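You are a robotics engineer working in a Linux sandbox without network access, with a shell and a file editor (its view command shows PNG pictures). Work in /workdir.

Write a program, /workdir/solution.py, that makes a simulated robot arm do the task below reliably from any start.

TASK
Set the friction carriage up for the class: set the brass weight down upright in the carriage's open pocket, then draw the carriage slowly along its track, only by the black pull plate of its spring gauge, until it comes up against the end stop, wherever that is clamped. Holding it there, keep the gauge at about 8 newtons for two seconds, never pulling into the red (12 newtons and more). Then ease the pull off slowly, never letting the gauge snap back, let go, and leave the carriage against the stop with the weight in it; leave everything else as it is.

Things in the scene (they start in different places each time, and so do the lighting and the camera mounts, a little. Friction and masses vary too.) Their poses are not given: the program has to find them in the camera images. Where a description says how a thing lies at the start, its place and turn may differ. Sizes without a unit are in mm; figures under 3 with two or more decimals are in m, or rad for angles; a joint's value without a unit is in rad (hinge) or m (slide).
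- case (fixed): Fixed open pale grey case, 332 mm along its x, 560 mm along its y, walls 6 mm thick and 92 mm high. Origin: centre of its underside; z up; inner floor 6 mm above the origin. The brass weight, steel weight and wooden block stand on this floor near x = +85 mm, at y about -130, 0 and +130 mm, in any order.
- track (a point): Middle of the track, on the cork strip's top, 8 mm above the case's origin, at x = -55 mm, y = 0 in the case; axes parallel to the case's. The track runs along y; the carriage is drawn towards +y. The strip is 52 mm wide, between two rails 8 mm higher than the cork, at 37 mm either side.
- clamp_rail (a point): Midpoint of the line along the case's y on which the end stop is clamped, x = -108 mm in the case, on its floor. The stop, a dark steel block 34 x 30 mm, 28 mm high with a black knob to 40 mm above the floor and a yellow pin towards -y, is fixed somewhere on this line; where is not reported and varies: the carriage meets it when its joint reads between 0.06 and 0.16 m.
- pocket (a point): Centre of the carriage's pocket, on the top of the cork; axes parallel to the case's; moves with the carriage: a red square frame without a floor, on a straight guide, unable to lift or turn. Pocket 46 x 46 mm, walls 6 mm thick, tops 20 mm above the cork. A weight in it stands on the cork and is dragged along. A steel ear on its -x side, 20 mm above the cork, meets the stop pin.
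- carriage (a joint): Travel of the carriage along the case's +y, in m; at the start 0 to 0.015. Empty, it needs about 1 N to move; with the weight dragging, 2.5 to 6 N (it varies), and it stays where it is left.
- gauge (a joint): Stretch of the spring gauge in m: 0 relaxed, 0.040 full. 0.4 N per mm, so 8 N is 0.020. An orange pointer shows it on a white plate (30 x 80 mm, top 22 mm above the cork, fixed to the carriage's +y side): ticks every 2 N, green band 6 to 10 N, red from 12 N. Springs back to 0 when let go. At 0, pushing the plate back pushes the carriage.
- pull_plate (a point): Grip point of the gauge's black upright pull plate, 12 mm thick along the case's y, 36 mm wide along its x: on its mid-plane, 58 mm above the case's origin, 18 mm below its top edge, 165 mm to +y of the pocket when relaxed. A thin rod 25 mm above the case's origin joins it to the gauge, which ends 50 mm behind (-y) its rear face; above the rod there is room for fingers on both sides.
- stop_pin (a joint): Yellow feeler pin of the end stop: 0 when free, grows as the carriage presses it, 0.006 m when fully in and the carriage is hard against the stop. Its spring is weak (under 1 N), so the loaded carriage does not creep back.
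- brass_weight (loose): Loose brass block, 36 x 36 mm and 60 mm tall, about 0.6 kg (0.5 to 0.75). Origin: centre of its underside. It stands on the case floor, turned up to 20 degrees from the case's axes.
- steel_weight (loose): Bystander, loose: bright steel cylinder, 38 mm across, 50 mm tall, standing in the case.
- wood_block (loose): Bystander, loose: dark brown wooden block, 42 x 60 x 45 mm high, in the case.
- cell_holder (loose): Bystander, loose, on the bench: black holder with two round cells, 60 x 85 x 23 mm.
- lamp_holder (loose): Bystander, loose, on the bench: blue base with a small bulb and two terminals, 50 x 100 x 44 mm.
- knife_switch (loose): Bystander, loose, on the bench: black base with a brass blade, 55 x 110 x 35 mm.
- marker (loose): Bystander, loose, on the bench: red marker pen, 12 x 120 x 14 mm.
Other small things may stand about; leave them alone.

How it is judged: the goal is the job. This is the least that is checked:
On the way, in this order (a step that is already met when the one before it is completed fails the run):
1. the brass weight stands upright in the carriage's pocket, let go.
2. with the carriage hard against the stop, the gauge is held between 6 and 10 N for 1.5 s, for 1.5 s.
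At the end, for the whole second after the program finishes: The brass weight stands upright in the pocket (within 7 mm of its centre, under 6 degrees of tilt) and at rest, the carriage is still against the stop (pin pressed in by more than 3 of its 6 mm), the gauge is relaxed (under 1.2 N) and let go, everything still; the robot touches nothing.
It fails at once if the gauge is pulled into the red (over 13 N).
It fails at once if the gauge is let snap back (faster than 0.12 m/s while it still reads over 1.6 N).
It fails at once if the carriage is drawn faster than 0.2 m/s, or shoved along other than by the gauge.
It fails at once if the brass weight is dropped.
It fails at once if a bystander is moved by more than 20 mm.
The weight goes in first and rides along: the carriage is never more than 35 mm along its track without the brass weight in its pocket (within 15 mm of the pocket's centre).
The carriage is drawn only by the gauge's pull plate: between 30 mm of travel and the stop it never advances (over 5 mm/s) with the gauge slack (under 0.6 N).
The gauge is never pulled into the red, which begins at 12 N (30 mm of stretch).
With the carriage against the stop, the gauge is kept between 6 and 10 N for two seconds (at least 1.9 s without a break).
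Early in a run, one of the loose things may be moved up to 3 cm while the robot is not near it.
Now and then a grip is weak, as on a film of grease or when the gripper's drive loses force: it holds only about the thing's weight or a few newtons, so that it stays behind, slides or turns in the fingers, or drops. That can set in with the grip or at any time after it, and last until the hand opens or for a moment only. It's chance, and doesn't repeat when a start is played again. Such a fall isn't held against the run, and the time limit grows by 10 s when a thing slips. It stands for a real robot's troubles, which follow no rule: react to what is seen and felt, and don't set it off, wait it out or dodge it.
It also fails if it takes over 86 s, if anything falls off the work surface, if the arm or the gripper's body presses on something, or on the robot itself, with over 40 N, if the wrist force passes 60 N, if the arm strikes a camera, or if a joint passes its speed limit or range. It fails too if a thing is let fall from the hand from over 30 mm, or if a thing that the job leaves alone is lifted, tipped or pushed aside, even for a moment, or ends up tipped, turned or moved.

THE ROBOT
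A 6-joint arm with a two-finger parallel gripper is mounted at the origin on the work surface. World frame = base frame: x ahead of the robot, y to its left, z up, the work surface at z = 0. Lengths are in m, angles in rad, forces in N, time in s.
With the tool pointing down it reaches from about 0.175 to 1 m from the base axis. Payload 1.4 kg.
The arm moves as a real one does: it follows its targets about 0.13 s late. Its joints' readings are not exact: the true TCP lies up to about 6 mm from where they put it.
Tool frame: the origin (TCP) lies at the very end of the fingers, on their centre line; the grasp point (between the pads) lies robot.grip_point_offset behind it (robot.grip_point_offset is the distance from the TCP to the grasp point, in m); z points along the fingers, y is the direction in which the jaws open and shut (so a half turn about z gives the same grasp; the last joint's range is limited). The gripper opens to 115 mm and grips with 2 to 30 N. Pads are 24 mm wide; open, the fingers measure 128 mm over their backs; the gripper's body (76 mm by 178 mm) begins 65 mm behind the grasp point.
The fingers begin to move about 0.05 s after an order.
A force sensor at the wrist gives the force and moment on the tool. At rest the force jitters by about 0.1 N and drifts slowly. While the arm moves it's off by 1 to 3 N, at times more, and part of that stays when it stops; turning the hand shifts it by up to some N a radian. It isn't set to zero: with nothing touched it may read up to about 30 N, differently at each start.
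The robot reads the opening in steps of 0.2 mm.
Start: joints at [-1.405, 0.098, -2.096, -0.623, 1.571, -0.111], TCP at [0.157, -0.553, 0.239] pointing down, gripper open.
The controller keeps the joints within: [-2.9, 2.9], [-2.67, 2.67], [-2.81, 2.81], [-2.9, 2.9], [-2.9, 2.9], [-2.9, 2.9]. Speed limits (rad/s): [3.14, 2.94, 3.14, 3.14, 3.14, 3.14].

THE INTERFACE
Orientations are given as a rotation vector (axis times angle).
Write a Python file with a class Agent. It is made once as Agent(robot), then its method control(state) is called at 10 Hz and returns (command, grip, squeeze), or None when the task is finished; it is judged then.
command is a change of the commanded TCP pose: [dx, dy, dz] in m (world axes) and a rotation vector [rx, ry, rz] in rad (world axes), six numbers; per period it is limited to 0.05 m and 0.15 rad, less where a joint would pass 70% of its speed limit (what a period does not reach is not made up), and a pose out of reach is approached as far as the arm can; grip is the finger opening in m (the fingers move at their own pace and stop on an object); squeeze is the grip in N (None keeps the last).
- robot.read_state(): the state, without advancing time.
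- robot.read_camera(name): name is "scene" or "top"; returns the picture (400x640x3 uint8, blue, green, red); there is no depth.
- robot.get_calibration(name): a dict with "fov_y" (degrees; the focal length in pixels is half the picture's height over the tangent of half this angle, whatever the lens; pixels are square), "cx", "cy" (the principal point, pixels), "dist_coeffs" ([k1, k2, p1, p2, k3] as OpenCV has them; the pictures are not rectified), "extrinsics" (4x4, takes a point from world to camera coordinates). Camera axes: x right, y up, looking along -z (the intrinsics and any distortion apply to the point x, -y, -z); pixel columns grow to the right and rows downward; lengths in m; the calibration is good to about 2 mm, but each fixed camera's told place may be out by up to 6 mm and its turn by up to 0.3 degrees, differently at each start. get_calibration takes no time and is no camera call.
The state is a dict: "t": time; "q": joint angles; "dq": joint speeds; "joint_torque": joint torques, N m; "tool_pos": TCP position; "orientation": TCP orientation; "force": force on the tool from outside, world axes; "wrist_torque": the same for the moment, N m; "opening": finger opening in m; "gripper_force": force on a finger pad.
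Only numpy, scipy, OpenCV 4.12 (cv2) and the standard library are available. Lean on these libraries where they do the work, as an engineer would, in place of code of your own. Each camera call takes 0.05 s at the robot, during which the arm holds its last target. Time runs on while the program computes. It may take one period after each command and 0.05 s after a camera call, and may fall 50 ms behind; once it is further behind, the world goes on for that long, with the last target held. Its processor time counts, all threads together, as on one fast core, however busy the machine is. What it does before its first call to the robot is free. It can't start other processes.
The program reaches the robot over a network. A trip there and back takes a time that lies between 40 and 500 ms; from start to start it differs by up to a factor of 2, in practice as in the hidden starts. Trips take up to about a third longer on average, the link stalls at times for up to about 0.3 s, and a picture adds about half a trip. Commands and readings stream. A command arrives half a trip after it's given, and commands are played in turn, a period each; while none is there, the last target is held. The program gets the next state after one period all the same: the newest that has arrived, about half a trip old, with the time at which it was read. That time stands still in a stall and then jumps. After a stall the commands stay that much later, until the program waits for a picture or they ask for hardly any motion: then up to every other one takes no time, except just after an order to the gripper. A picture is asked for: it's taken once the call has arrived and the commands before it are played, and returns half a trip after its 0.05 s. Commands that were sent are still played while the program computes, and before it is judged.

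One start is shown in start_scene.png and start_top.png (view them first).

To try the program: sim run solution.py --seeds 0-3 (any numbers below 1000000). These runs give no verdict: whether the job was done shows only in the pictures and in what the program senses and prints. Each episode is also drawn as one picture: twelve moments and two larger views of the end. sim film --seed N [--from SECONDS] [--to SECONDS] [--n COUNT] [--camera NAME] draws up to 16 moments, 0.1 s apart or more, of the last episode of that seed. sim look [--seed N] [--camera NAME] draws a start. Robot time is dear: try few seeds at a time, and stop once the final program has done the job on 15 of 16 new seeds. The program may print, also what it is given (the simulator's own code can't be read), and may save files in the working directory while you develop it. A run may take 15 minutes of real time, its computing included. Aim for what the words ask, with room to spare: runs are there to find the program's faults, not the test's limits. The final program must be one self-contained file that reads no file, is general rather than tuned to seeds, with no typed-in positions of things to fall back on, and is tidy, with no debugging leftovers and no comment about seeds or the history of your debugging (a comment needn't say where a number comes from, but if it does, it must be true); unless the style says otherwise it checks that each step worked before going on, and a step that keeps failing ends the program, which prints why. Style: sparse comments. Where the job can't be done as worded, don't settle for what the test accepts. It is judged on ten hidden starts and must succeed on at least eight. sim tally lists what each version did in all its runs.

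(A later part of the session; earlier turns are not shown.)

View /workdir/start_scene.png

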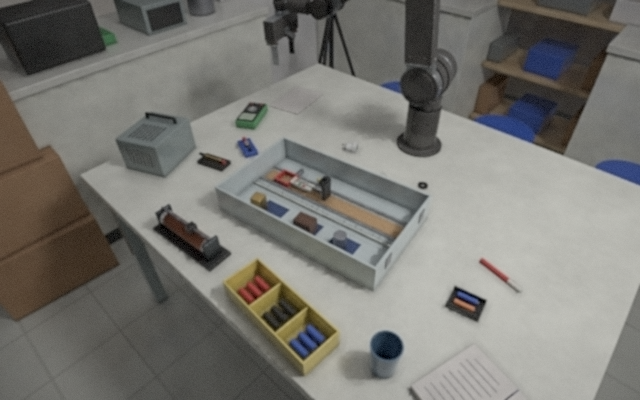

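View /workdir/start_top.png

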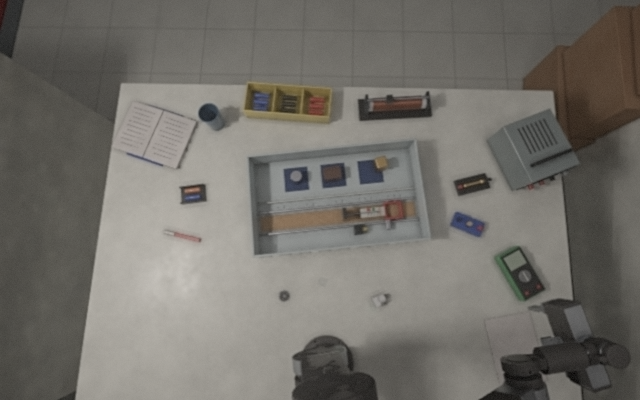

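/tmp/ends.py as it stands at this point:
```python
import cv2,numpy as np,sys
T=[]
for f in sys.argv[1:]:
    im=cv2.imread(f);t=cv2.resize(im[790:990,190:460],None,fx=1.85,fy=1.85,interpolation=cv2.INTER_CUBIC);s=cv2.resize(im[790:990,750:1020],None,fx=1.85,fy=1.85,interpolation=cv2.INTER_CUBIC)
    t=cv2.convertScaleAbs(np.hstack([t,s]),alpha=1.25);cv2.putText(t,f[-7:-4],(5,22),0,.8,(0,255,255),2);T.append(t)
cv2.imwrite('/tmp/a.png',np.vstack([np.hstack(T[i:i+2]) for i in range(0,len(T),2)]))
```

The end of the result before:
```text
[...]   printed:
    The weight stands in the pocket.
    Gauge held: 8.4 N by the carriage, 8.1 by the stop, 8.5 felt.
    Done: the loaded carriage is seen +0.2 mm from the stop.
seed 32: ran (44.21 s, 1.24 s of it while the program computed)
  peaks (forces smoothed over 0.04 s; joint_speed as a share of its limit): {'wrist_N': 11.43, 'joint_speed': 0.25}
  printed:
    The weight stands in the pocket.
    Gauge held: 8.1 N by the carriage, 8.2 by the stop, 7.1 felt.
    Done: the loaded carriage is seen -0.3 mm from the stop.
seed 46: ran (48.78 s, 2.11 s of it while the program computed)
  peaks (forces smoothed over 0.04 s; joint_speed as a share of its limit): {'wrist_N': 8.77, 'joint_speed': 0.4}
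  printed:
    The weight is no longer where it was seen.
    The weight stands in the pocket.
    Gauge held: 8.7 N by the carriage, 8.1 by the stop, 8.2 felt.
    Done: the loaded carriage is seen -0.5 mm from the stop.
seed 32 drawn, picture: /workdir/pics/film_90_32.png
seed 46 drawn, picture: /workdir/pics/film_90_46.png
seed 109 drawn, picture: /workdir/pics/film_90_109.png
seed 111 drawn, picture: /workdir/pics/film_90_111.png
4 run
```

```bash
cd /workdir && sim run solution.py --seeds 200-207 2>&1 | tail -70
```

```text
seed 200: ran (47.03 s, 1.27 s of it while the program computed)
  peaks (forces smoothed over 0.04 s; joint_speed as a share of its limit): {'wrist_N': 10.31, 'joint_speed': 0.25}
  printed:
    The weight stands in the pocket.
    Gauge held: 7.9 N by the carriage, 8.2 by the stop, 7.5 felt.
    Done: the loaded carriage is seen -0.5 mm from the stop.
seed 201: ran (46.93 s, 1.27 s of it while the program computed)
  peaks (forces smoothed over 0.04 s; joint_speed as a share of its limit): {'wrist_N': 15.68, 'joint_speed': 0.24}
  printed:
    The weight stands in the pocket.
    Gauge held: 8.5 N by the carriage, 7.9 by the stop, 8.7 felt.
    Done: the loaded carriage is seen +0.9 mm from the stop.
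seed 202: ran (44.98 s, 1.3 s of it while the program computed)
  peaks (forces smoothed over 0.04 s; joint_speed as a share of its limit): {'wrist_N': 8.56, 'joint_speed': 0.34}
  printed:
    The weight stands in the pocket.
    Gauge held: 8.2 N by the carriage, 8.2 by the stop, 8.0 felt.
    Done: the loaded carriage is seen -0.0 mm from the stop.
seed 203: ran (47.93 s, 1.77 s of it while the program computed)
  peaks (forces smoothed over 0.04 s; joint_speed as a share of its limit): {'wrist_N': 20.53, 'joint_speed': 0.24}
  printed:
    The weight is no longer where it was seen.
    The weight stands in the pocket.
    Gauge held: 8.3 N by the carriage, 8.3 by the stop, 7.2 felt.
    Done: the loaded carriage is seen +0.4 mm from the stop.
seed 204: ran (53.5 s, 2.17 s of it while the program computed)
  peaks (forces smoothed over 0.04 s; joint_speed as a share of its limit): {'wrist_N': 12.32, 'joint_speed': 0.22}
  printed:
    The weight slipped in the fingers.
    The weight stands in the pocket.
    Gauge held: 7.9 N by the carriage, 8.2 by the stop, 7.6 felt.
    Done: the loaded carriage is seen -0.0 mm from the stop.
seed 205: ran (43.84 s, 1.18 s of it while the program computed)
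  peaks (forces smoothed over 0.04 s; joint_speed as a share of its limit): {'wrist_N': 11.77, 'joint_speed': 0.23}
  printed:
    The weight stands in the pocket.
    Gauge held: 8.3 N by the carriage, 8.2 by the stop, 7.7 felt.
    Done: the loaded carriage is seen +0.1 mm from the stop.
seed 206: ran (49.79 s, 1.73 s of it while the program computed)
  peaks (forces smoothed over 0.04 s; joint_speed as a share of its limit): {'wrist_N': 9.47, 'joint_speed': 0.31}
  printed:
    The weight slipped in the fingers.
    The weight stands in the pocket.
    Gauge held: 7.8 N by the carriage, 8.2 by the stop, 7.2 felt.
    Done: the loaded carriage is seen -1.0 mm from the stop.
seed 207: ran (47.31 s, 1.17 s of it while the program computed)
  peaks (forces smoothed over 0.04 s; joint_speed as a share of its limit): {'wrist_N': 8.79, 'joint_speed': 0.4}
  printed:
    The weight stands in the pocket.
    Gauge held: 8.5 N by the carriage, 8.0 by the stop, 8.5 felt.
    Done: the loaded carriage is seen +0.0 mm from the stop.
seed 200 drawn, picture: /workdir/pics/film_98_200.png
seed 201 drawn, picture: /workdir/pics/film_98_201.png
seed 202 drawn, picture: /workdir/pics/film_98_202.png
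seed 203 drawn, picture: /workdir/pics/film_98_203.png
seed 204 drawn, picture: /workdir/pics/film_98_204.png
seed 205 drawn, picture: /workdir/pics/film_98_205.png
seed 206 drawn, picture: /workdir/pics/film_98_206.png
seed 207 drawn, picture: /workdir/pics/film_98_207.png
8 run
```

```bash
cd /workdir && python3 /tmp/ends.py pics/film_98_20[0-7].png && cp /tmp/a.png /tmp/ends1.png; sim run solution.py --seeds 208-215 2>&1 | tail -70; sim tally | tail -2
```

View /tmp/ends1.png

```text
seed 208: ran (45.45 s, 1.24 s of it while the program computed)
  peaks (forces smoothed over 0.04 s; joint_speed as a share of its limit): {'wrist_N': 9.23, 'joint_speed': 0.4}
  printed:
    The weight stands in the pocket.
    Gauge held: 8.2 N by the carriage, 8.0 by the stop, 7.1 felt.
    Done: the loaded carriage is seen +0.6 mm from the stop.
seed 209: ran (42.55 s, 1.35 s of it while the program computed)
  peaks (forces smoothed over 0.04 s; joint_speed as a share of its limit): {'wrist_N': 12.14, 'joint_speed': 0.23}
  printed:
    The weight stands in the pocket.
    Gauge held: 8.0 N by the carriage, 8.2 by the stop, 6.8 felt.
    Done: the loaded carriage is seen +0.1 mm from the stop.
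seed 210: ran (45.2 s, 1.23 s of it while the program computed)
  peaks (forces smoothed over 0.04 s; joint_speed as a share of its limit): {'wrist_N': 8.83, 'joint_speed': 0.23}
  printed:
    The weight stands in the pocket.
    Gauge held: 8.5 N by the carriage, 8.1 by the stop, 8.5 felt.
    Done: the loaded carriage is seen +0.0 mm from the stop.
seed 211: ran (45.54 s, 1.51 s of it while the program computed)
  peaks (forces smoothed over 0.04 s; joint_speed as a share of its limit): {'wrist_N': 9.19, 'joint_speed': 0.41}
  printed:
    The weight stands in the pocket.
    Gauge held: 8.7 N by the carriage, 8.2 by the stop, 7.5 felt.
    Done: the loaded carriage is seen +0.6 mm from the stop.
seed 212: ran (43.26 s, 1.27 s of it while the program computed)
  peaks (forces smoothed over 0.04 s; joint_speed as a share of its limit): {'wrist_N': 8.66, 'joint_speed': 0.36}
  printed:
    The weight stands in the pocket.
    Gauge held: 8.2 N by the carriage, 8.2 by the stop, 7.4 felt.
    Done: the loaded carriage is seen +0.4 mm from the stop.
seed 213: ran (43.3 s, 1.12 s of it while the program computed)
  peaks (forces smoothed over 0.04 s; joint_speed as a share of its limit): {'wrist_N': 11.36, 'joint_speed': 0.21}
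  printed:
    The weight stands in the pocket.
    Gauge held: 7.8 N by the carriage, 8.1 by the stop, 7.7 felt.
    Done: the loaded carriage is seen +0.1 mm from the stop.
seed 214: ran (43.45 s, 1.19 s of it while the program computed)
  peaks (forces smoothed over 0.04 s; joint_speed as a share of its limit): {'wrist_N': 10.65, 'joint_speed': 0.23}
  printed:
    The weight stands in the pocket.
    Gauge held: 9.3 N by the carriage, 8.2 by the stop, 8.1 felt.
    Done: the loaded carriage is seen +0.9 mm from the stop.
seed 215: ran (42.63 s, 1.34 s of it while the program computed)
  peaks (forces smoothed over 0.04 s; joint_speed as a share of its limit): {'wrist_N': 10.07, 'joint_speed': 0.23}
  printed:
    The weight stands in the pocket.
    Gauge held: 8.1 N by the carriage, 8.2 by the stop, 7.8 felt.
    Done: the loaded carriage is seen -0.2 mm from the stop.
seed 208 drawn, picture: /workdir/pics/film_106_208.png
seed 209 drawn, picture: /workdir/pics/film_106_209.png
seed 210 drawn, picture: /workdir/pics/film_106_210.png
seed 211 drawn, picture: /workdir/pics/film_106_211.png
seed 212 drawn, picture: /workdir/pics/film_106_212.png
seed 213 drawn, picture: /workdir/pics/film_106_213.png
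seed 214 drawn, picture: /workdir/pics/film_106_214.png
seed 215 drawn, picture: /workdir/pics/film_106_215.png
8 run
version 10, cap.py: 32 runs, on seeds 20-47,100,109,111-112; peak wrist force 0 N, highest fall 0 mm, largest shift of a thing to be left alone 0 mm
version 11, solution.py as it stands: 20 runs, on seeds 32,46,109,111,200-215; peak wrist force 20 N, highest fall 0 mm, largest shift of a thing to be left alone 0 mm
```

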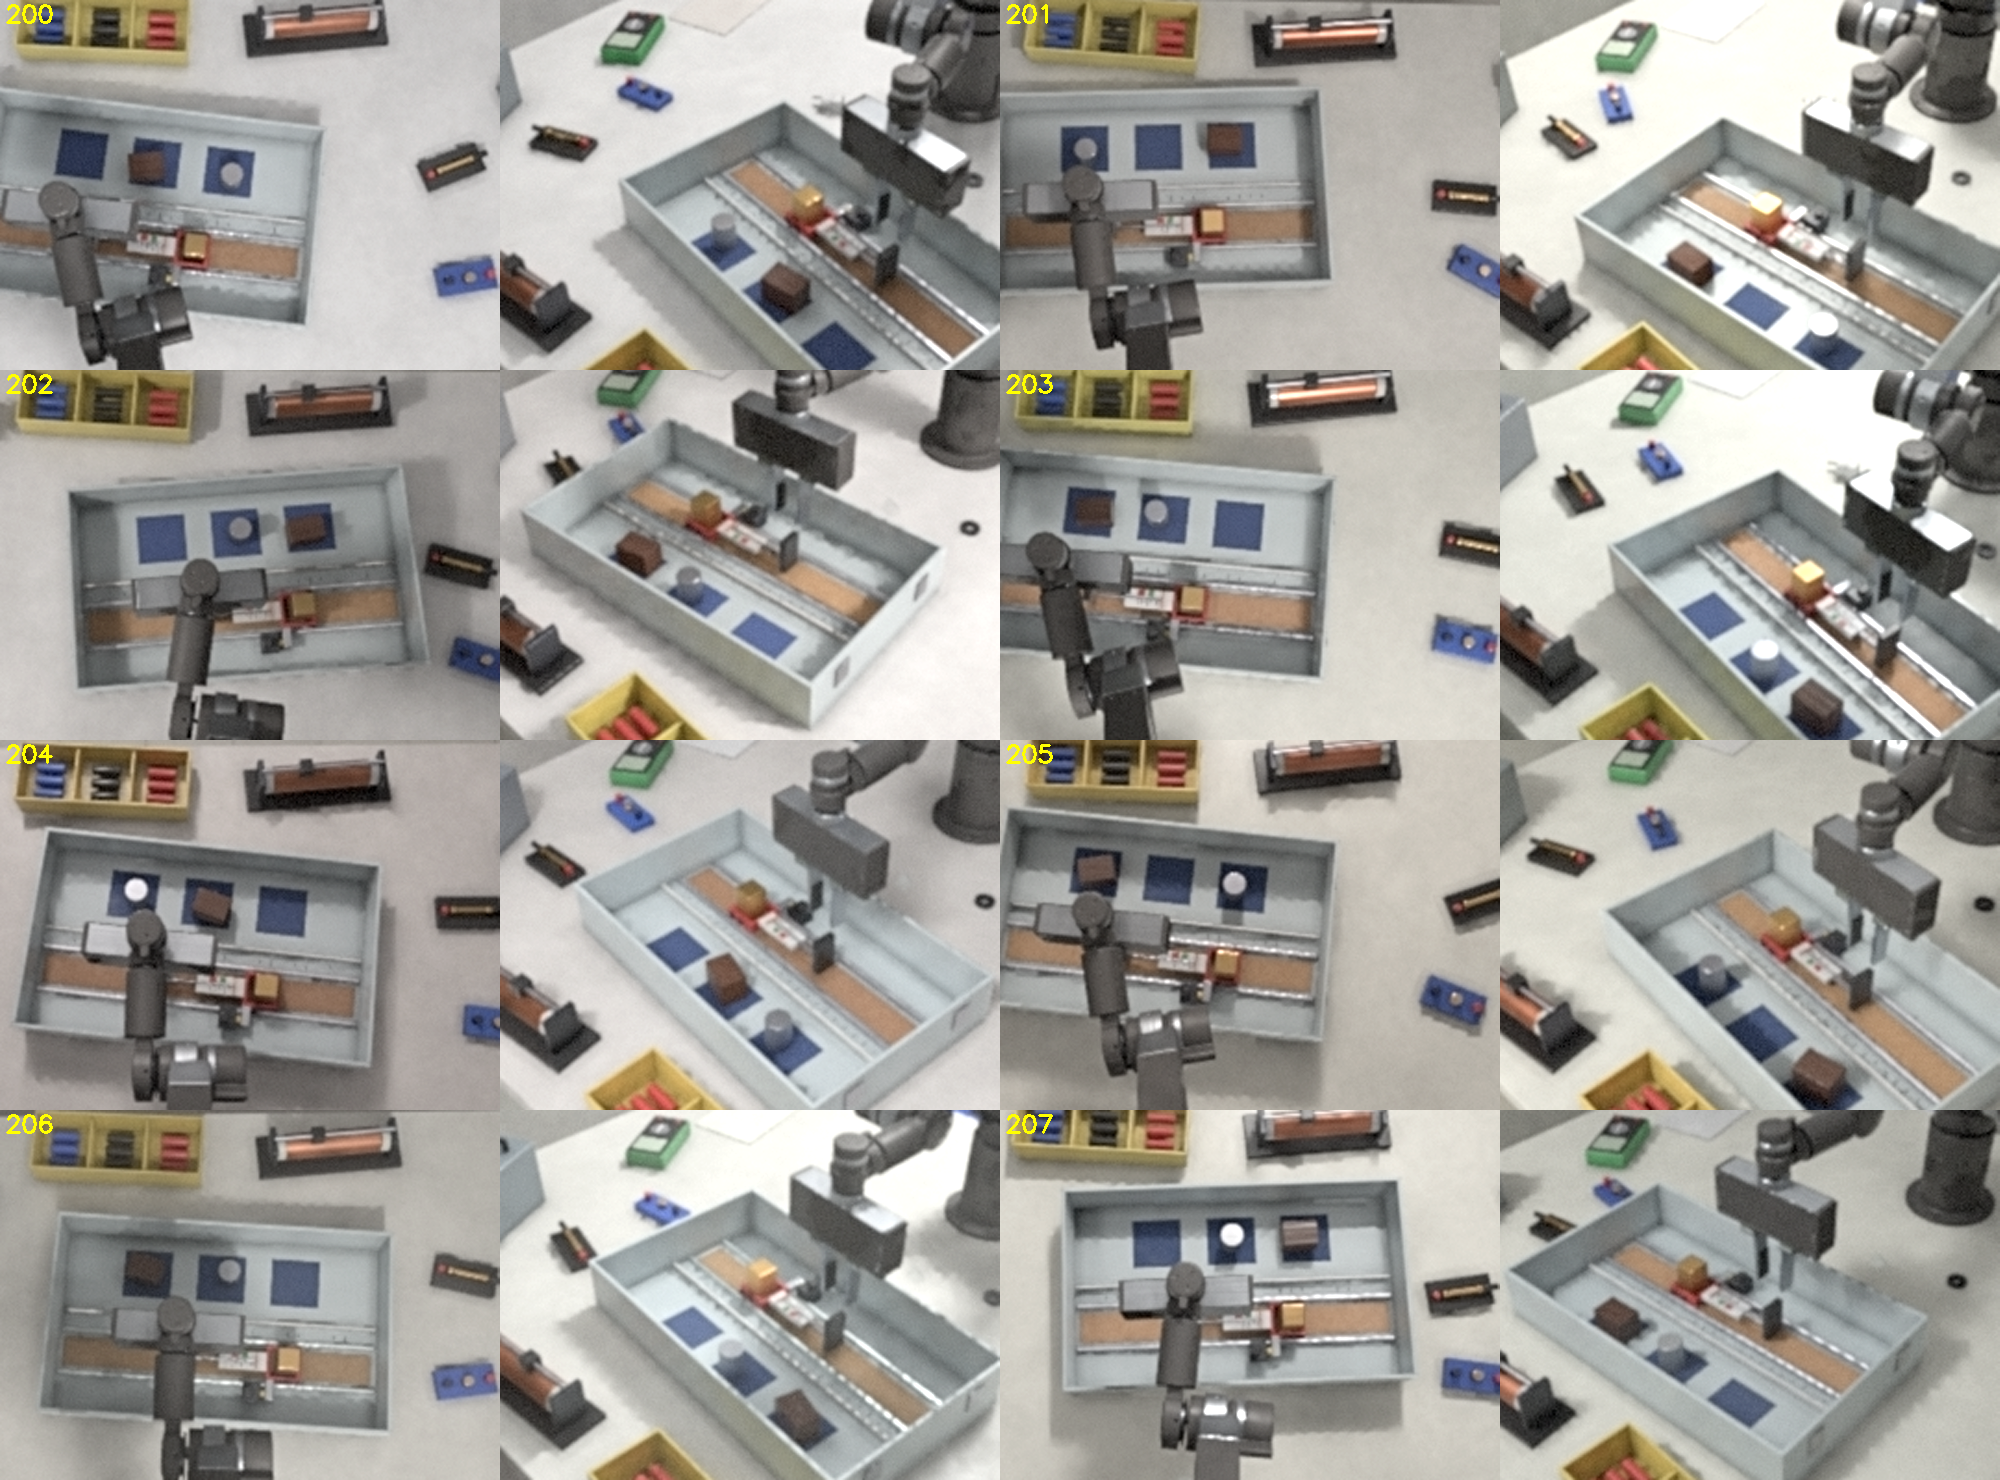

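```bash
cd /workdir && python3 /tmp/ends.py pics/film_106_2{08,09,10,11,12,13,14,15}.png && cp /tmp/a.png /tmp/ends2.png; sim film --seed 204 --from 10 --to 26 --n 16 --camera scene;  sim film --seed 206 --from 10 --to 26 --n 16 --camera scene; grep -n "DBG\|seed\|open(" solution.py; wc -l solution.py
```

View /tmp/ends2.png

```text
picture: /workdir/pics/part_2_204.png
picture: /workdir/pics/part_3_206.png
873 solution.py
```

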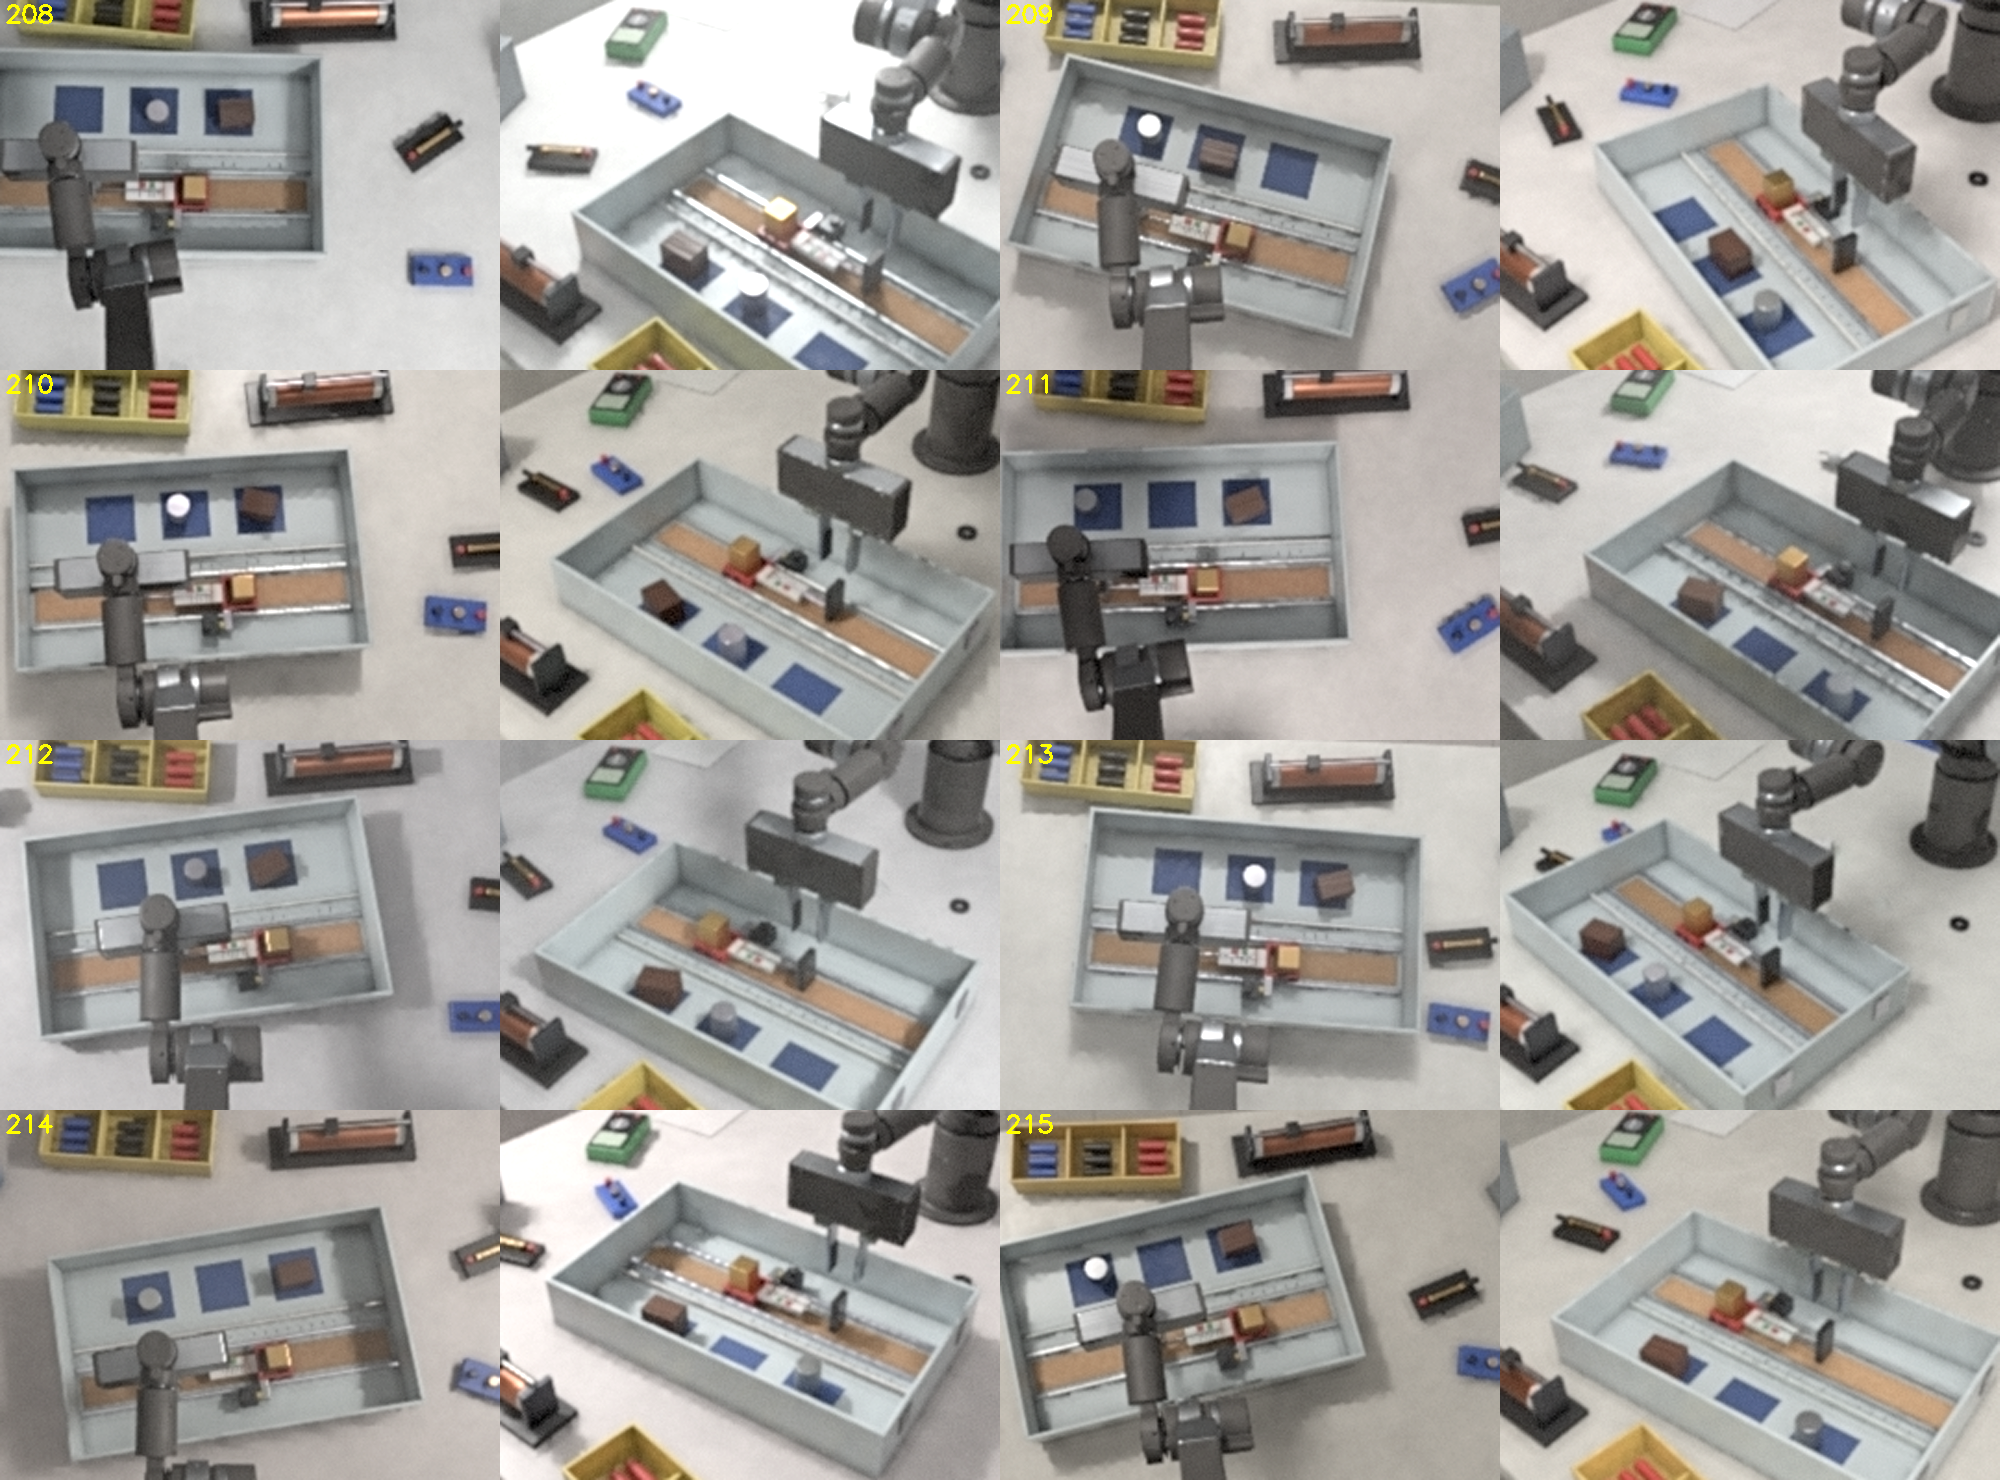

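View /workdir/pics/part_2_204.png

View /workdir/pics/part_3_206.png

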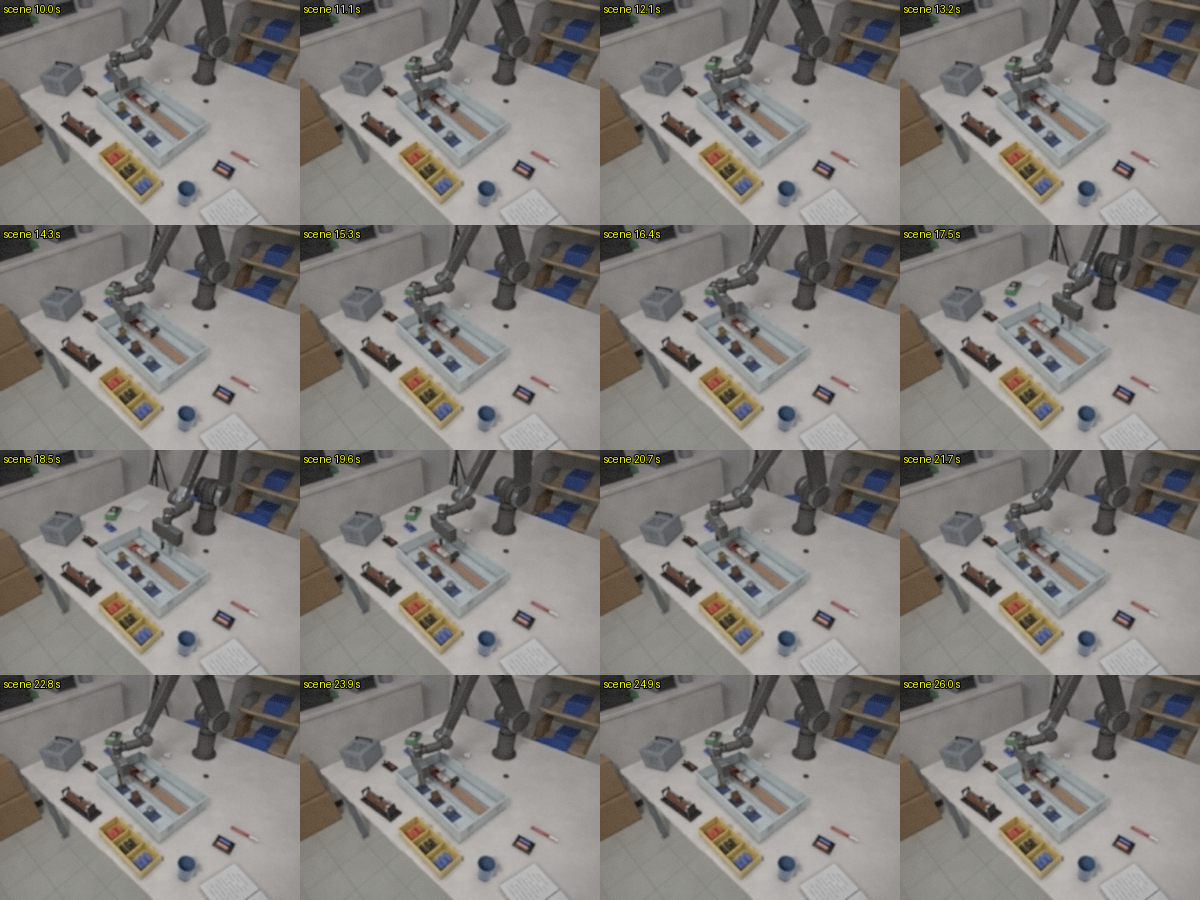

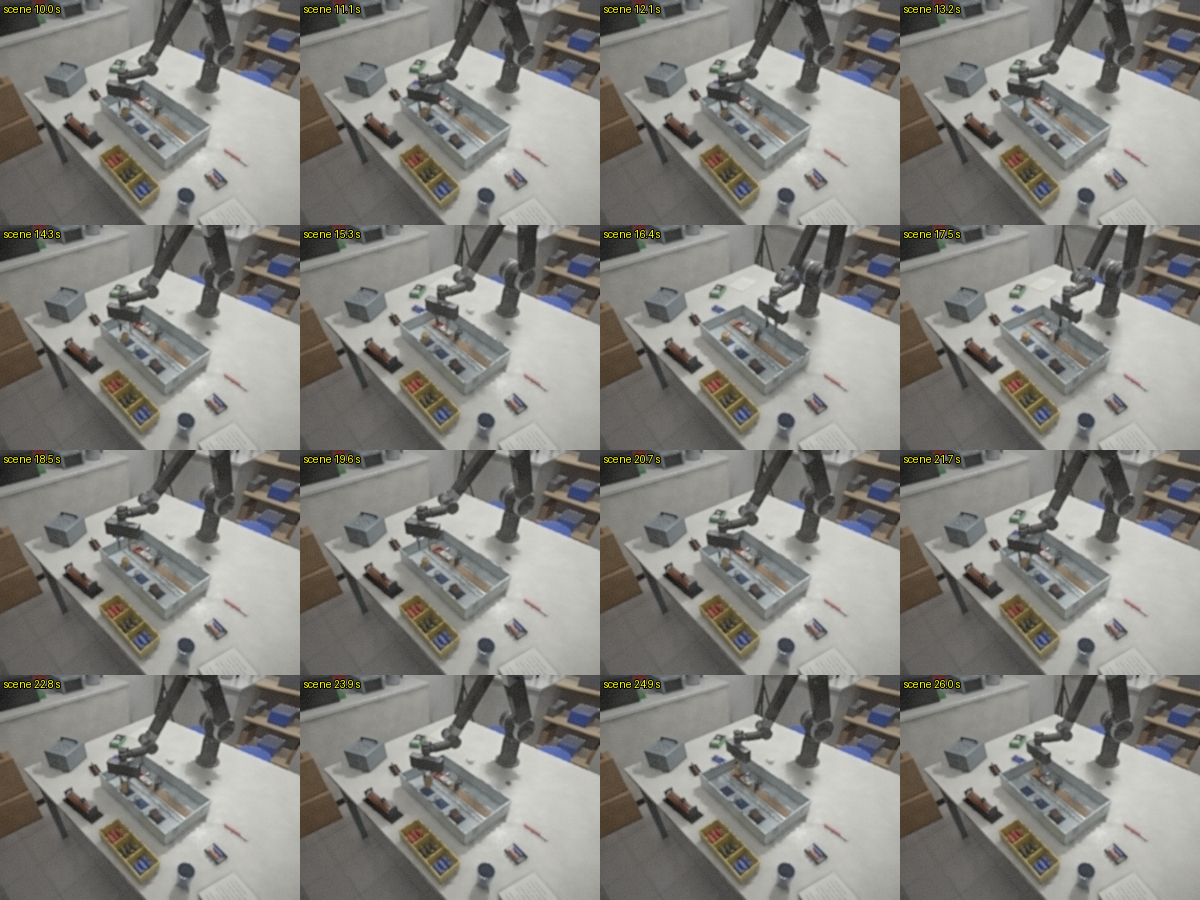

